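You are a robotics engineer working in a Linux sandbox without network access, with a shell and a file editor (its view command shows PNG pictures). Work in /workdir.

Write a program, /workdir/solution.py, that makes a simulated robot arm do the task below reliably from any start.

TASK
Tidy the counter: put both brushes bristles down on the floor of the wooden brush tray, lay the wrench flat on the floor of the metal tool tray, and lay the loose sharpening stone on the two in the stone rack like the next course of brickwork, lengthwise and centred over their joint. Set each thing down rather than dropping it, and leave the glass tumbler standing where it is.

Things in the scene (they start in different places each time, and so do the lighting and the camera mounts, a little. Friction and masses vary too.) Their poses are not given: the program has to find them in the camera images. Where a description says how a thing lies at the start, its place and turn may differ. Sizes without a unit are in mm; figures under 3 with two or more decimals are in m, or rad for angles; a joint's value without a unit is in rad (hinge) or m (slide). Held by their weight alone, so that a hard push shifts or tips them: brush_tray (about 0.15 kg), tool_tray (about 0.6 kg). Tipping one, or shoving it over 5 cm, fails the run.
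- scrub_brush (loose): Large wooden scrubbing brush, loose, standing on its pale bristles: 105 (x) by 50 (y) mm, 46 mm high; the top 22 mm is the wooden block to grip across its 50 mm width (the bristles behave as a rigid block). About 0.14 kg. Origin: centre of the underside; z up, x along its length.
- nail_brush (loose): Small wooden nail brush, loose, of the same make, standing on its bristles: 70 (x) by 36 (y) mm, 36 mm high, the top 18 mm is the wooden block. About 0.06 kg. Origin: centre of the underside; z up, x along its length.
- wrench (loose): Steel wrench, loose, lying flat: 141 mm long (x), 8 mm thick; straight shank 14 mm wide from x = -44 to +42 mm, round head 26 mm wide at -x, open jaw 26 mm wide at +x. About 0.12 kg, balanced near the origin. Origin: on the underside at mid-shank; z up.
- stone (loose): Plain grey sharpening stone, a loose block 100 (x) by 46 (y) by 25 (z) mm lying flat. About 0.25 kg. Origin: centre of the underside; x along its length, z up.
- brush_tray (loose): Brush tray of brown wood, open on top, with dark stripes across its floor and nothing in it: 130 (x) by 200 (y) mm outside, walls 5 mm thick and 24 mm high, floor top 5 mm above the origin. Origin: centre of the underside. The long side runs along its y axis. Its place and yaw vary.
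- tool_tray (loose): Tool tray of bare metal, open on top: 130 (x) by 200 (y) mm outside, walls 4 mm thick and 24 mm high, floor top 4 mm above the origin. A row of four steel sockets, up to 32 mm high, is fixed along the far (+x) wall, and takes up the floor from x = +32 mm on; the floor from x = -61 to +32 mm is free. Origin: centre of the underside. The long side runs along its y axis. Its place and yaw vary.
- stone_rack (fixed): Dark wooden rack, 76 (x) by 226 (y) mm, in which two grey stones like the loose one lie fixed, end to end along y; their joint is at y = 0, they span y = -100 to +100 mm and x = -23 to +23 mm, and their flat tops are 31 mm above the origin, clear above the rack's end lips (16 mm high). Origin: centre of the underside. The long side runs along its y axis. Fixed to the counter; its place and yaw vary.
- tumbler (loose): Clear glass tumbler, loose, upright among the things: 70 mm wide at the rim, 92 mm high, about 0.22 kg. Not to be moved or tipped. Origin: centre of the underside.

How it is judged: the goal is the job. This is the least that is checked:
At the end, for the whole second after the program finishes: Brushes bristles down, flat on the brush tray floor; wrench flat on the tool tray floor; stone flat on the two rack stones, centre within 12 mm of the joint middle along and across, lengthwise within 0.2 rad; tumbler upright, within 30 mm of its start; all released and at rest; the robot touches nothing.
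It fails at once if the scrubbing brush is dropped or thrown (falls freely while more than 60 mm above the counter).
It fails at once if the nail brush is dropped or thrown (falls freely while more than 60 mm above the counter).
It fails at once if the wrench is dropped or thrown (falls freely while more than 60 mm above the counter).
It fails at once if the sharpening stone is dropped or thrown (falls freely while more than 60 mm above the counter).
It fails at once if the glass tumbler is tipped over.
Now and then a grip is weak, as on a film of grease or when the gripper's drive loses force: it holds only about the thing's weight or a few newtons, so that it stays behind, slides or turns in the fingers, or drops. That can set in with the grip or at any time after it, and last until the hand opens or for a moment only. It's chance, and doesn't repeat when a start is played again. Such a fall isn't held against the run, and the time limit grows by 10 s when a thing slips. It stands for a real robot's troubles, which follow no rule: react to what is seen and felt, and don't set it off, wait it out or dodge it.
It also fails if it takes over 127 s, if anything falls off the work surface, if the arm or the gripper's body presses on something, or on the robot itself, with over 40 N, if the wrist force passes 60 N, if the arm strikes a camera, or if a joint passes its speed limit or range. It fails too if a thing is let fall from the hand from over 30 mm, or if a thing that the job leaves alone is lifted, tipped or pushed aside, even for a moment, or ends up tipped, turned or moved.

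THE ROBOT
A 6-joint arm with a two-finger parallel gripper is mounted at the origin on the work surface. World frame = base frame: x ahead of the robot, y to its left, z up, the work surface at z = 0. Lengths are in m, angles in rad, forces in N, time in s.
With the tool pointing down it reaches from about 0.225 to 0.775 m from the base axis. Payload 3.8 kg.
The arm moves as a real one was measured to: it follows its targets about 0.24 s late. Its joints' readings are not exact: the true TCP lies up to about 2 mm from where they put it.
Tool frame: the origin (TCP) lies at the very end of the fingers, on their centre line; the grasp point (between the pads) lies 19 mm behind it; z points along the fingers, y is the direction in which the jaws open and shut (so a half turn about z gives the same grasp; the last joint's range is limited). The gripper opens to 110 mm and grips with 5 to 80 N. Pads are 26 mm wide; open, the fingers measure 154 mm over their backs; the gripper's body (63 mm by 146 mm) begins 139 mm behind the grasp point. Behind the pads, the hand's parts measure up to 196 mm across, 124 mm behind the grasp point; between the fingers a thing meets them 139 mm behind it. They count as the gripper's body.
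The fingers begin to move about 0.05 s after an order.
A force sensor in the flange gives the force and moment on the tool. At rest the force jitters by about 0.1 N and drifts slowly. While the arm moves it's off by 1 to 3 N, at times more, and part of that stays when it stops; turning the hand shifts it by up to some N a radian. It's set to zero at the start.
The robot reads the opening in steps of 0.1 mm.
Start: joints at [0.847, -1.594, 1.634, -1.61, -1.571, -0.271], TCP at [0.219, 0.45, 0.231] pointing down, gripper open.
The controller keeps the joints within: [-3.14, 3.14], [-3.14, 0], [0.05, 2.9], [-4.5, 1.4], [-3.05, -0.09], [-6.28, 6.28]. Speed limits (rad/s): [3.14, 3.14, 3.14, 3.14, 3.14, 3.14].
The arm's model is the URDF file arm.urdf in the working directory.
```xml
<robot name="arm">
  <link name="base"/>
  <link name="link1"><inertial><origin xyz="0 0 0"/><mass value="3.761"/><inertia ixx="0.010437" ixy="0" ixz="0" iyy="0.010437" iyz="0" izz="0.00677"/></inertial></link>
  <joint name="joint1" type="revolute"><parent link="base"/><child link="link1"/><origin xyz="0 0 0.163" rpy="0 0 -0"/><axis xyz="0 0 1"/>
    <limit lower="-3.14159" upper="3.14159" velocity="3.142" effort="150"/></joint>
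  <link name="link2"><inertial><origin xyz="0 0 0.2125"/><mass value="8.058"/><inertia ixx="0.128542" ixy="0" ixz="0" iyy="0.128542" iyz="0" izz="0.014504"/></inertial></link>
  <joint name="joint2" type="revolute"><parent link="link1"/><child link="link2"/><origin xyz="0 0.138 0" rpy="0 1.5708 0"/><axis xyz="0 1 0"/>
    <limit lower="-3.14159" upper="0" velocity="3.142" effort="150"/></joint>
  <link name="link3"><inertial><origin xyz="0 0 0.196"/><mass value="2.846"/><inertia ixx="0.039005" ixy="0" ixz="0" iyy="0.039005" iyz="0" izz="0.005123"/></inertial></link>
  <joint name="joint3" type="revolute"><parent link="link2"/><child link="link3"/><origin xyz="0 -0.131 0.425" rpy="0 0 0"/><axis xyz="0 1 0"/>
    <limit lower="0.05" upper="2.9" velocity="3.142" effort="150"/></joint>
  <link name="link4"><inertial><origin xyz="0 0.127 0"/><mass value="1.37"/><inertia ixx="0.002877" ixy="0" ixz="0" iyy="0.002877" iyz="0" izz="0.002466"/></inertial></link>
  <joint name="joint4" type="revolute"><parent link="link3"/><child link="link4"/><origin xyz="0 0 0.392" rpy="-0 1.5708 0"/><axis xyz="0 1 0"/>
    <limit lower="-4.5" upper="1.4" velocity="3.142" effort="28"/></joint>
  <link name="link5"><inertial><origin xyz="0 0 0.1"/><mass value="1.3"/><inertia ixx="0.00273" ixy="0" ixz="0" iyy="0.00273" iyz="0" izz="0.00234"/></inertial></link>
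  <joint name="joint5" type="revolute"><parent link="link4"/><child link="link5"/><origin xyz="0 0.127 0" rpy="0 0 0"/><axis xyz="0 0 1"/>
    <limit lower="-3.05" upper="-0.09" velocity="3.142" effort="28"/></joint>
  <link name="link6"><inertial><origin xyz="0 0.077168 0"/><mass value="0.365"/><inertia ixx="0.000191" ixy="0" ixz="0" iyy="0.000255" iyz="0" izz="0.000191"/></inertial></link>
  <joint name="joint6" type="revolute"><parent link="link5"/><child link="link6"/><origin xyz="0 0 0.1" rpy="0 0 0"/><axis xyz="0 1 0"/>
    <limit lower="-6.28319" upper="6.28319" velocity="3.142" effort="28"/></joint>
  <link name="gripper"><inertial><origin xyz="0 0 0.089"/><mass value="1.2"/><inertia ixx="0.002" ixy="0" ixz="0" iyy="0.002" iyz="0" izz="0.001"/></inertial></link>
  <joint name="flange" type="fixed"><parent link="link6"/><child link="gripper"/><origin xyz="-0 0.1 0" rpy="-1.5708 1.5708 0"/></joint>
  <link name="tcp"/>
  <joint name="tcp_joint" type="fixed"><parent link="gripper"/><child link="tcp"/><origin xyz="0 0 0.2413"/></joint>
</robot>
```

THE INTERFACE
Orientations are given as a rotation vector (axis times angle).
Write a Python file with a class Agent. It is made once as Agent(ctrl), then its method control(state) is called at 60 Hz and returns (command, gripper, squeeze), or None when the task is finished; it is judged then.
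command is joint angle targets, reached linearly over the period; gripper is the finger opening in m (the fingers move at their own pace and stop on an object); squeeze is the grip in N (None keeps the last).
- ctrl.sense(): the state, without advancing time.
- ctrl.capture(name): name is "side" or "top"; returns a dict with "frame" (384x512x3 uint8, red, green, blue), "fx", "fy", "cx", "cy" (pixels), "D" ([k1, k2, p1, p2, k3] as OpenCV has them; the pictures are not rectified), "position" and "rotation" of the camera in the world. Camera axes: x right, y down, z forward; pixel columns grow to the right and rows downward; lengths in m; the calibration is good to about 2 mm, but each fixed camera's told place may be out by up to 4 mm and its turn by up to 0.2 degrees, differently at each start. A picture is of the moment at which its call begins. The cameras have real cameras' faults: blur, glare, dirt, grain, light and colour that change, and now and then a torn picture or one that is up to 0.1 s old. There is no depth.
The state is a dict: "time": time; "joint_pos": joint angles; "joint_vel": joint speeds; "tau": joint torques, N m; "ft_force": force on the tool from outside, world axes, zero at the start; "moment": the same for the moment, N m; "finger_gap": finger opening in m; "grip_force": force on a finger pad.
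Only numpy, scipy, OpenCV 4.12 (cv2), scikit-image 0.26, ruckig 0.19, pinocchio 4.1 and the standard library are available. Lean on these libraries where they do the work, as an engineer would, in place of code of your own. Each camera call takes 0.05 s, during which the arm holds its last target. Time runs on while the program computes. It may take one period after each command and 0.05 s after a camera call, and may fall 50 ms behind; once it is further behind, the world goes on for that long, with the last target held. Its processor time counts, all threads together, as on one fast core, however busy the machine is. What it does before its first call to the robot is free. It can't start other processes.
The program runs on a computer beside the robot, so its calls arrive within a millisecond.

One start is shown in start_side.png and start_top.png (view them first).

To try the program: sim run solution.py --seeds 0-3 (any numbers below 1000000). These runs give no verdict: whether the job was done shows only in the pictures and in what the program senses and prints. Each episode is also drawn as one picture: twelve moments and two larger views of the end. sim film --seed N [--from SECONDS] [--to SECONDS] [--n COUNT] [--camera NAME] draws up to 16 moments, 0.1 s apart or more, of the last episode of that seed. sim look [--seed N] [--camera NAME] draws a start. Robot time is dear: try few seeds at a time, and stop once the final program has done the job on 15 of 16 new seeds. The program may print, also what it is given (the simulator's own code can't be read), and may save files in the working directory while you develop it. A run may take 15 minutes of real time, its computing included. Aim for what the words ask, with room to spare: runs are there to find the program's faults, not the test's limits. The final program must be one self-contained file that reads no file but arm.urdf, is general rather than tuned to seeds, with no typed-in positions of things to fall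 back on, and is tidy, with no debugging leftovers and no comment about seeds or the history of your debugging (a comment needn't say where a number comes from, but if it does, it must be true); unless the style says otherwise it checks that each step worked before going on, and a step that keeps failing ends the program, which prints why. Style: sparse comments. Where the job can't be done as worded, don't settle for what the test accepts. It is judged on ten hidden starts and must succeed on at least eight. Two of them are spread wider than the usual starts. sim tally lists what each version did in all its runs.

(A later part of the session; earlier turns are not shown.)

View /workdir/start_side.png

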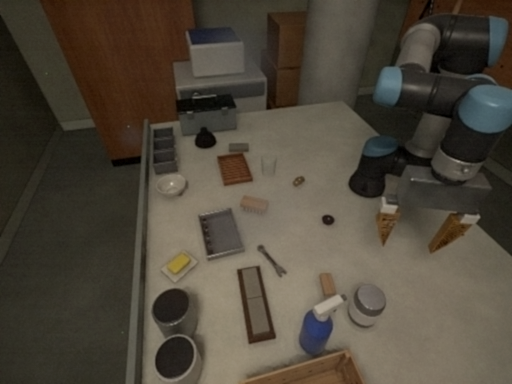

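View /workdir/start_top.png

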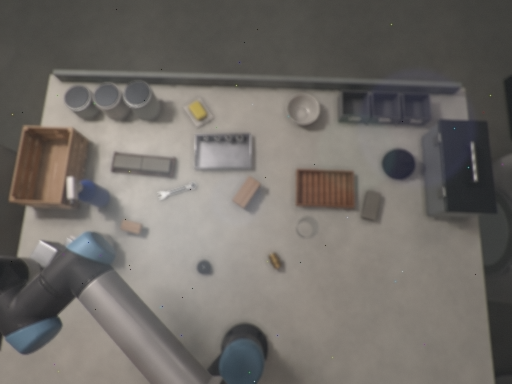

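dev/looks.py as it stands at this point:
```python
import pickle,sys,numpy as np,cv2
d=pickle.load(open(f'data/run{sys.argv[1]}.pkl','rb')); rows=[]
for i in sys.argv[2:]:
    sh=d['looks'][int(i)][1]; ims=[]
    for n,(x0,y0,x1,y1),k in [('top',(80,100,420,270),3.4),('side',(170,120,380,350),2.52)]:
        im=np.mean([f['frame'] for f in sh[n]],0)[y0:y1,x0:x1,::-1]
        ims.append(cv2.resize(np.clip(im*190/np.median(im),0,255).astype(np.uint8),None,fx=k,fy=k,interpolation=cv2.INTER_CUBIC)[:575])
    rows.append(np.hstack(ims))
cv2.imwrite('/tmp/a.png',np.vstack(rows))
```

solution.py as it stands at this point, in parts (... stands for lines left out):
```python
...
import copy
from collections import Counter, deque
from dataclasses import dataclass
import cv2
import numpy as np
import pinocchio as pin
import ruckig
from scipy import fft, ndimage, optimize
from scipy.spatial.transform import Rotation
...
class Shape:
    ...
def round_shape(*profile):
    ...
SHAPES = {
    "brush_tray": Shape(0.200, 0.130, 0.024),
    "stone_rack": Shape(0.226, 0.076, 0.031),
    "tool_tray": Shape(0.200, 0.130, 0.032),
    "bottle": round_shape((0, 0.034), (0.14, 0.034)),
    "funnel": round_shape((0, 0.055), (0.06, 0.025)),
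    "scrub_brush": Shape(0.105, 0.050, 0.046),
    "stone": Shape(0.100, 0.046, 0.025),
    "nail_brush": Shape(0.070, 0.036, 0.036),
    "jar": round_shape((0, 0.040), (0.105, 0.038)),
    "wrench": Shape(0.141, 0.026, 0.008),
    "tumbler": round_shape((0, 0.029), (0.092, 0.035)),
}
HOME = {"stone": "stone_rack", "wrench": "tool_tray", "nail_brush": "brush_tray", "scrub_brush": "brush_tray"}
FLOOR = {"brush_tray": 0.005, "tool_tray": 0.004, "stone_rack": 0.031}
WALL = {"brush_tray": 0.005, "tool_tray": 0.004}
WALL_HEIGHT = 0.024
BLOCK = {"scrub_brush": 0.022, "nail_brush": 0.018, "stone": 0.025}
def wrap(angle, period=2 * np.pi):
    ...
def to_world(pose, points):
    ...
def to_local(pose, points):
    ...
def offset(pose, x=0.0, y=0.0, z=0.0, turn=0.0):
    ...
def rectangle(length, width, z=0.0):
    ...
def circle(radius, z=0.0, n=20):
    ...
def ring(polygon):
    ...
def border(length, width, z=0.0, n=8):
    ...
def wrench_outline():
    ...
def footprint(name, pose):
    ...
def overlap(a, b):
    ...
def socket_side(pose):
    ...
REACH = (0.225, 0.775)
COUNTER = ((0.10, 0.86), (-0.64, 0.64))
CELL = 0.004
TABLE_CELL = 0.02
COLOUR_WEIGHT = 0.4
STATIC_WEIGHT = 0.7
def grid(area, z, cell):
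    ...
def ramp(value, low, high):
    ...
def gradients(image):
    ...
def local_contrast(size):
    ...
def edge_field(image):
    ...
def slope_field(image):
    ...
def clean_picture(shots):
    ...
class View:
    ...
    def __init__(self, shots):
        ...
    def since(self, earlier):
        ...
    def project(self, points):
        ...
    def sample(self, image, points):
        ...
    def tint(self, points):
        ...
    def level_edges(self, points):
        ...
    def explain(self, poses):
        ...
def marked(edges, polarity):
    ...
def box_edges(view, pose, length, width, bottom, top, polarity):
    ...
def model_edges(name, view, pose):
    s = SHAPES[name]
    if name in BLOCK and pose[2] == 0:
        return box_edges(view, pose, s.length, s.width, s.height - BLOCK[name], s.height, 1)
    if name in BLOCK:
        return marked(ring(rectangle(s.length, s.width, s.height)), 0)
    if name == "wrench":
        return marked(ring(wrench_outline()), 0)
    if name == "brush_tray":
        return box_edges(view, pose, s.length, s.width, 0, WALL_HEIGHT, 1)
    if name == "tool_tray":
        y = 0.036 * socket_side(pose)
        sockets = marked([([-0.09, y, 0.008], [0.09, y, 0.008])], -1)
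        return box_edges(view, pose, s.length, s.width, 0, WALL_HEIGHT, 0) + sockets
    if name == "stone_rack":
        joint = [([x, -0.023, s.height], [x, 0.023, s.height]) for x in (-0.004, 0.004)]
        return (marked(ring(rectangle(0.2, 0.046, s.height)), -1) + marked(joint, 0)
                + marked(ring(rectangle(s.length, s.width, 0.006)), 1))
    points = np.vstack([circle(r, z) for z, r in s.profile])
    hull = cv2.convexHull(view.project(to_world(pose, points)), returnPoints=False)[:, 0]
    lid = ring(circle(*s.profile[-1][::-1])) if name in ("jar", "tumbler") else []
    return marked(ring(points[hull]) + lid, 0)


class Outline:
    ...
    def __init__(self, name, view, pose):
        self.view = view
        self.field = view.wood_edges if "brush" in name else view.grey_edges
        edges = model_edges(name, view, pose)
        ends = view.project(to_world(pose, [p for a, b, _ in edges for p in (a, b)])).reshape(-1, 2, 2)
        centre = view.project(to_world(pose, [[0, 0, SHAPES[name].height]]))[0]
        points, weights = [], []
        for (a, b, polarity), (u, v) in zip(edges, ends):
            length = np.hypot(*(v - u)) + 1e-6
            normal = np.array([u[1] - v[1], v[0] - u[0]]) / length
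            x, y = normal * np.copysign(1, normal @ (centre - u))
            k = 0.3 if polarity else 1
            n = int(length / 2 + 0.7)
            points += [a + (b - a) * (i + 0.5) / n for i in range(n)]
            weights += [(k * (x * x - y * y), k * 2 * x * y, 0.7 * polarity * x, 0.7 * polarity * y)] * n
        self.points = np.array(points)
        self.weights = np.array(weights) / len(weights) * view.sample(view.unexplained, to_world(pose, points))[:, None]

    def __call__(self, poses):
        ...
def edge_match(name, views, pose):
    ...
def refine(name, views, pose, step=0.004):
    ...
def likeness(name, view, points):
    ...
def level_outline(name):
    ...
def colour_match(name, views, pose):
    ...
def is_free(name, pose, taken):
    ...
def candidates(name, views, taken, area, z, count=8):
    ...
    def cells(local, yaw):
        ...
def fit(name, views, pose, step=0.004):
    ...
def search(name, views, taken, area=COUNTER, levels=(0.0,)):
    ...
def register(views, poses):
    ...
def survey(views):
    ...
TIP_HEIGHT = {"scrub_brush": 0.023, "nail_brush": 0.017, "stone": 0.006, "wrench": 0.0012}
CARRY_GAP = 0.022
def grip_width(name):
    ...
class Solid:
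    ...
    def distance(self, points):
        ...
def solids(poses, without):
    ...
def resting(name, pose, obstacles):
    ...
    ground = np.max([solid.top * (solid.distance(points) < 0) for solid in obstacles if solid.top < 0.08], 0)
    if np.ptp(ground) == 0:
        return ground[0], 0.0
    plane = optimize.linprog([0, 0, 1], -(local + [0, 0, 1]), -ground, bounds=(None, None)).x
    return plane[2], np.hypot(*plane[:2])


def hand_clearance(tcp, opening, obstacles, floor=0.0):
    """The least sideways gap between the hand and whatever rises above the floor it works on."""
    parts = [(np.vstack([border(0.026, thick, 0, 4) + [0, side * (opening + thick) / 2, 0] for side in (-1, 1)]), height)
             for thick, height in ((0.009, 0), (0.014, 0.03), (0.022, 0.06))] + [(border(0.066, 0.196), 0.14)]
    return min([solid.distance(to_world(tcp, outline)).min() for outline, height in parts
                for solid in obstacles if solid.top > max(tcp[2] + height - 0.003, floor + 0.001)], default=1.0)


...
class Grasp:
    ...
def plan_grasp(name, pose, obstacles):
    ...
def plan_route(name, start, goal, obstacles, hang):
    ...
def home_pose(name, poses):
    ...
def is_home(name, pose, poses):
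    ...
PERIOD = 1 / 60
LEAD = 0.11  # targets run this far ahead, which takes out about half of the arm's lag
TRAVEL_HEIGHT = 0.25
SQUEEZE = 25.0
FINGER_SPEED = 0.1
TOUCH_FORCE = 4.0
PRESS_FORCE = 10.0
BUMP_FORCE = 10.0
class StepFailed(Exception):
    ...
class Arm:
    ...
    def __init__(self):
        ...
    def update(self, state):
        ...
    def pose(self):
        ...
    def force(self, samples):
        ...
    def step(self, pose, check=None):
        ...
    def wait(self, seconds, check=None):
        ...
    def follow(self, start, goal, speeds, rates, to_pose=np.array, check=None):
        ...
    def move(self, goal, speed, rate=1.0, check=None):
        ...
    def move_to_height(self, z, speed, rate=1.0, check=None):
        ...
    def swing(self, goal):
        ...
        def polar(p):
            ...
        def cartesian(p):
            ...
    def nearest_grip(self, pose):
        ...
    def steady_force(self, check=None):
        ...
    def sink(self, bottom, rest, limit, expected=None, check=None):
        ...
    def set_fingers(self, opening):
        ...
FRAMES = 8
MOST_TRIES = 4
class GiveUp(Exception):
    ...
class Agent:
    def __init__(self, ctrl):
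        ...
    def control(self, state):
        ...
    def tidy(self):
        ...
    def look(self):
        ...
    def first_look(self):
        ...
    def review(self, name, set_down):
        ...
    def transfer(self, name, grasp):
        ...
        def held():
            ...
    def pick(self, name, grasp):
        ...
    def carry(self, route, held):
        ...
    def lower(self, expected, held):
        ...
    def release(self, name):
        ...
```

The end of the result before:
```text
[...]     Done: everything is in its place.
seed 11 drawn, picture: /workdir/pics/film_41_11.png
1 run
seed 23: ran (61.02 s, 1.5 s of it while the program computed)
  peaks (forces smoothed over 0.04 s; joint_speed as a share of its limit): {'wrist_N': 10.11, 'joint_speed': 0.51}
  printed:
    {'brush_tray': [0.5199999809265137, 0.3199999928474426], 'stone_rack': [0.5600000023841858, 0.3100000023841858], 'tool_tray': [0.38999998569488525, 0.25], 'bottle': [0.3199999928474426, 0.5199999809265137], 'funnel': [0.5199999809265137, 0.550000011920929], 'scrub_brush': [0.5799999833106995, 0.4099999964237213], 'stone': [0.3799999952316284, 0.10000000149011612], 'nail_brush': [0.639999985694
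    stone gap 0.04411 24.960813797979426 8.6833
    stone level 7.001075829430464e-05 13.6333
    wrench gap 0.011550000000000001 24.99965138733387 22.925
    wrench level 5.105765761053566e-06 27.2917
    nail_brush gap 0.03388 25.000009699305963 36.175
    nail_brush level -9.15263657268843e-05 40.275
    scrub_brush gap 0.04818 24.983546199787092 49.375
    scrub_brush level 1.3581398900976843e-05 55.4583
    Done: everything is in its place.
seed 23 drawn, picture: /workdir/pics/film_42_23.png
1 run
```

```bash
cd /workdir; cat > dev/ends.py <<'E'
import cv2,glob,sys,numpy as np
I=[]
for s in sys.argv[1:]:
    f=max(glob.glob(f'pics/film_*_{s}.png'),key=lambda f:int(f.split('_')[1])); a=cv2.imread(f)[-450:]
    a=np.hstack([a[105:325,80:520],a[150:370,770:1000]]); a=cv2.resize(np.clip(a*(170/np.median(a)),0,255).astype(np.uint8),None,fx=1.4,fy=1.4,interpolation=cv2.INTER_CUBIC)
    cv2.putText(a,s,(5,25),0,.8,(0,255,255),2); I.append(a)
I+=[I[0]*0]*(len(I)%2)
cv2.imwrite('/tmp/e.png',np.vstack([np.hstack(I[i:i+2]) for i in range(0,len(I),2)]))
E
python dev/ends.py 20 11 23 27; for s in 20 11 23; do python dev/looks.py $s 4; cp /tmp/a.png /tmp/a$s.png; done; python -c "
import cv2,numpy as np
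cv2.imwrite('/tmp/a.png',np.vstack([cv2.imread(f'/tmp/a{s}.png') for s in (20,11,23)]))"
```

View /tmp/e.png

View /tmp/a.png

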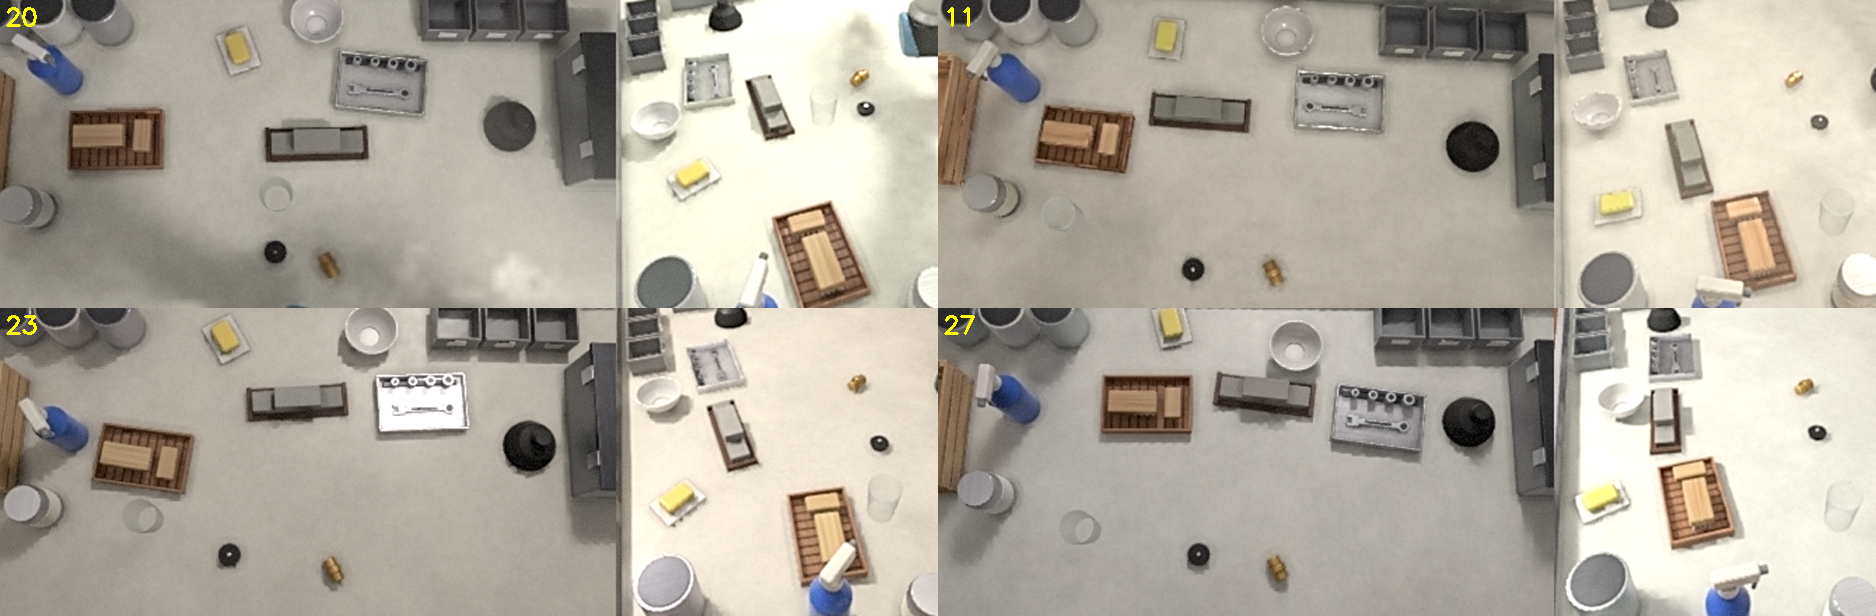

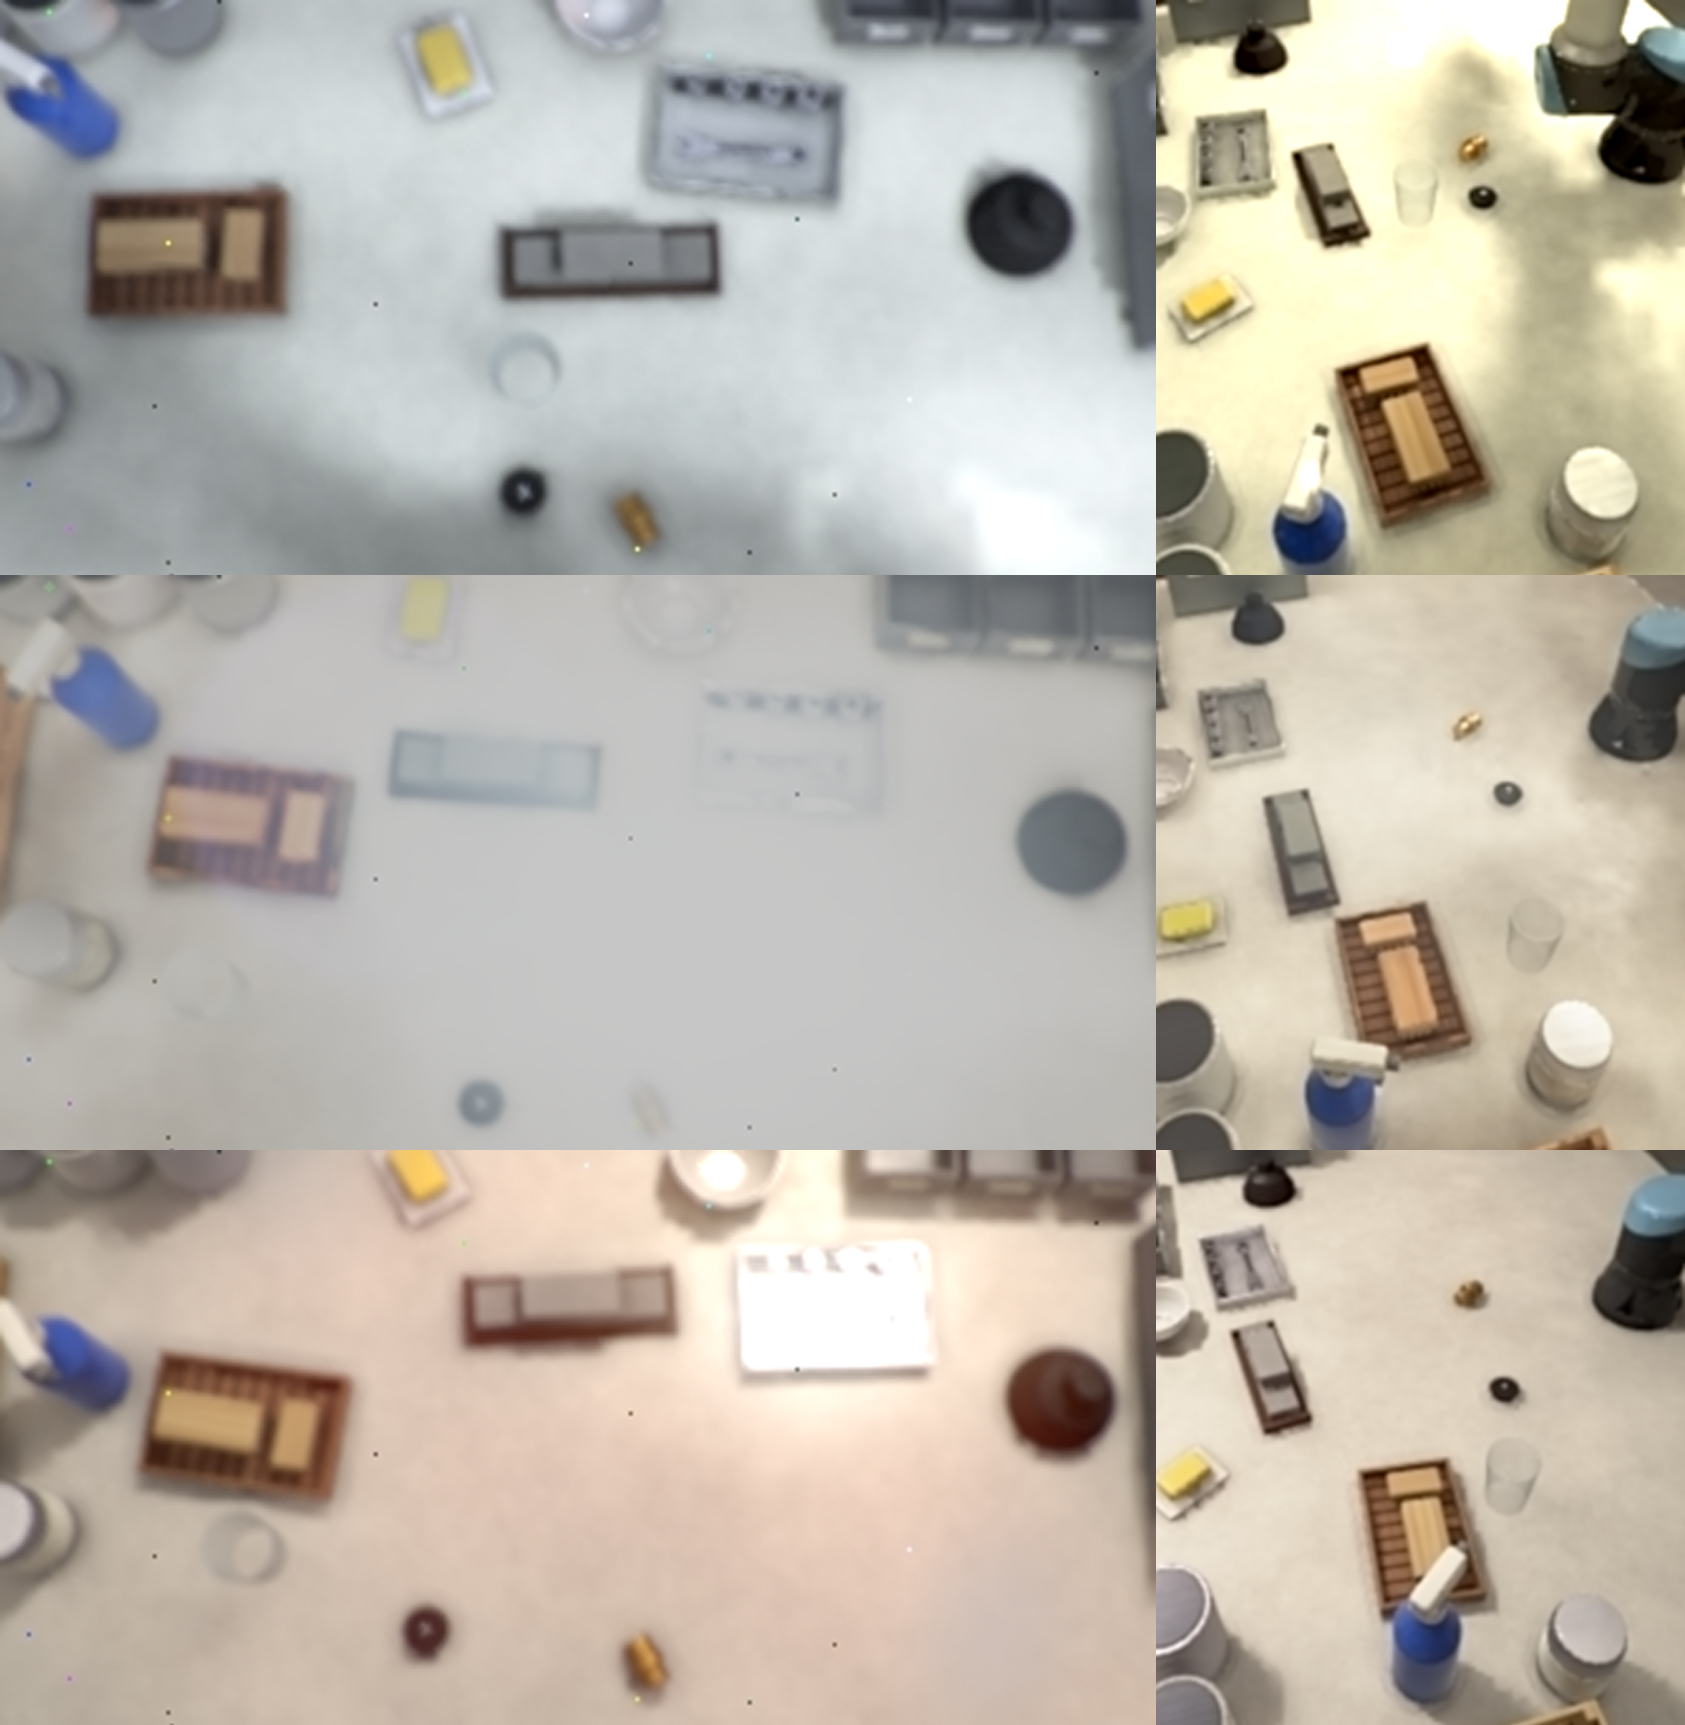

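```bash
cd /workdir; python - <<'E'
s=open('solution.py').read()
s=s.replace('''        return marked(ring(rectangle(s.length, s.width, s.height)), 0)
''','''        on_dark = pose[2] == FLOOR[HOME[name]]
        return marked(ring(rectangle(s.length, s.width, s.height)), -int(on_dark))
''').replace('view.wood_edges if "brush" in name else','view.wood_edges if "brush" in name and pose[2] == 0 else')
s=s.replace('''def hand_clearance''','''def search_moved(name, fresh, poses, area=COUNTER):
    """Fitted (score, pose) pairs for a thing that may lie on the counter, in a tray or across an edge."""
    others = {n: p for n, p in poses.items() if n != name and n not in FLOOR}
    obstacles = solids(poses, name)
    fits = []
    for _, pose in search(name, fresh, others, area, levels=(0.0, FLOOR[HOME[name]], 0.018)):
        z, _ = resting(name, pose, obstacles)
        if abs(z - pose[2]) < 0.012:
            fits.append(fit(name, fresh, np.r_[pose[:2], z, pose[3]]))
    return sorted(fits, key=lambda pair: -pair[0])


def hand_clearance''')
open('solution.py','w').write(s)
E
cat > dev/tr.py <<'E'
import sys,pickle,time; sys.path.insert(0,'.')
from solution import *
import solution as S
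from multiprocessing import Pool
np.set_printoptions(precision=1,suppress=True,linewidth=200)
def run(s):
    d=pickle.load(open(f'data/run{s}.pkl','rb')); out=[]
    V0=[View(s) for s in d['looks'][0][1].values()]; P,Q=survey(V0)
    after=[l[2] for l in d['looks'][2:]]+[d['poses']] if s!='27' else [l[2] for l in d['looks'][1:]]
    prev=P
    for (t,sh,_),poses in zip(d['looks'][1:],after):
        n=max(HOME,key=lambda n:np.linalg.norm(poses[n][:3]-prev[n][:3])); prev=poses
        V=[View(s) for s in sh.values()]
        for v,v0 in zip(V,V0): v.eye=v0.eye
        others={k:p for k,p in poses.items() if k!=n and k not in FLOOR}
        for v in V: v.explain(others)
        W=[v.since(v0) for v,v0 in zip(V,V0)]
        F=search_moved(n,W,poses); h=home_pose(n,poses)
        e=lambda p: np.r_[to_local(h,p[:3])*1000,np.degrees(wrap(p[3]-h[3],np.pi))]
        riv=[f for f in F if np.linalg.norm(f[1][:2]-F[0][1][:2])>.007]+[(-1,h)]
        loc=fit(n,W,h); pl=fit(n,V,h)
        out.append(f'{n:12s} {s} best {F[0][0]:.2f} {e(F[0][1])} rival {riv[0][0]:.2f} {e(riv[0][1])} | local {loc[0]:.2f} {e(loc[1])} col {colour_match(n,W,loc[1]):.2f} | plain {pl[0]:.2f} {e(pl[1])}')
    return out
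if __name__=='__main__': print('\n'.join(sorted(sum(Pool(4).map(run,sys.argv[1:]),[]))))
E
export OMP_NUM_THREADS=1; python dev/tr.py 27 20 11 23
```

```text
nail_brush   11 best 0.55 [1.2 1.2 0.  0.4] rival -0.03 [ 22.3 -14.5   0.  -81.1] | local 0.55 [1.4 1.6 0.  0. ] col 0.66 | plain 0.58 [1.4 2.1 0.  0. ]
nail_brush   20 best 0.66 [ 0.8  2.5  0.  -1.7] rival -0.03 [ 18.9 -14.    0.  -88.9] | local 0.66 [ 0.6  2.5  0.  -1.6] col 0.99 | plain 0.69 [ 0.6  3.   0.  -2.5]
nail_brush   23 best 0.70 [-0.1  3.5  0.   1. ] rival 0.03 [-22.9 -11.1   0.   76.7] | local 0.70 [-0.5  3.5  0.   0.8] col 0.99 | plain 0.69 [-0.5  4.   0.   0.8]
nail_brush   27 best 0.55 [-0.7  0.5  0.  -0.9] rival -0.01 [-20.2 -16.9   0.   83. ] | local 0.55 [-0.5  0.5  0.  -0.8] col 0.95 | plain 0.61 [-1.   0.5  0.   0. ]
scrub_brush  11 best 0.62 [-0.7  3.8  0.  -0. ] rival 0.23 [-16.2   4.3   0.   -0.6] | local 0.61 [-0.8  4.   0.   0. ] col 0.91 | plain 0.55 [-2.2  3.9  0.   0. ]
scrub_brush  20 best 0.65 [-2.   1.2  0.  -0.6] rival 0.20 [20.   0.  10.1 -0.1] | local 0.63 [-2.   1.1  0.  -0.5] col 0.99 | plain 0.60 [-3.   1.1  0.   0. ]
scrub_brush  23 best 0.50 [-3.8 -0.2  0.  -1.6] rival 0.04 [30.6 -0.7 11.1 -0.5] | local 0.48 [-4.  -0.   0.  -1.1] col 0.93 | plain 0.45 [-6.6  0.1  0.  -1.1]
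scrub_brush  27 best 0.54 [-4.5 -0.7  0.  -1.2] rival 0.43 [ 9.5 -1.2  0.  -1.7] | local 0.55 [-4.5 -0.9  0.  -1.1] col 0.79 | plain 0.51 [-3.  -0.9  0.  -1.1]
stone        11 best 0.18 [ 1.   3.   0.  -0.5] rival -0.02 [170.5  75.8 -15.4  87.9] | local 0.18 [ 1.   3.   0.  -0.6] col 0.71 | plain 0.22 [ 0.5  2.   0.  -0.6]
stone        20 best 0.33 [ 2.1  1.9  0.  -0.8] rival 0.24 [-214.8  369.8  -31.    19.1] | local 0.33 [ 2.1  1.9  0.  -0.6] col 1.00 | plain 0.37 [ 2.1  4.9  0.  -3.4]
stone        23 best 0.37 [-0.9  1.6  0.  -0.2] rival 0.09 [-607.9  307.6  -31.    83.9] | local 0.37 [-0.9  1.6  0.   0. ] col 1.00 | plain 0.39 [-0.6 -1.5  0.   1.7]
stone        27 best 0.39 [-0.3 -1.5  0.   1.5] rival 0.10 [ 85.4  20.   -5.2 -81.2] | local 0.39 [-0.8 -1.6  0.   1.1] col 1.00 | plain 0.50 [-0.1  1.   0.   1.1]
wrench       11 best 0.04 [19.3  0.8  0.   0.3] rival 0.02 [ 5.3  0.6  0.  -0.5] | local 0.02 [ 5.   0.6  0.  -0.4] col 0.51 | plain -0.03 [ 5.   0.6  0.  -0.4]
wrench       20 best 0.03 [ 82.5 158.4   7.6   7.8] rival 0.02 [-14.4  -1.3  10.    1. ] | local 0.01 [ 3.8 -3.1  0.   0.8] col 0.45 | plain -0.06 [ 3.3 -2.7  0.   0.8]
wrench       23 best 0.20 [-1.2  2.6  0.  -0.2] rival -0.11 [-30.  59.  -4.  -1.] | local 0.20 [-1.4  2.6  0.   0. ] col 0.62 | plain 0.12 [-1.4  2.6  0.   0. ]
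wrench       27 best 0.01 [0.2 3.6 0.  5.4] rival -0.13 [269.9  35.4  -4.  -11. ] | local 0.01 [1.1 3.6 0.  4.5] col 0.59 | plain -0.01 [0.1 3.5 0.  5.3]
```

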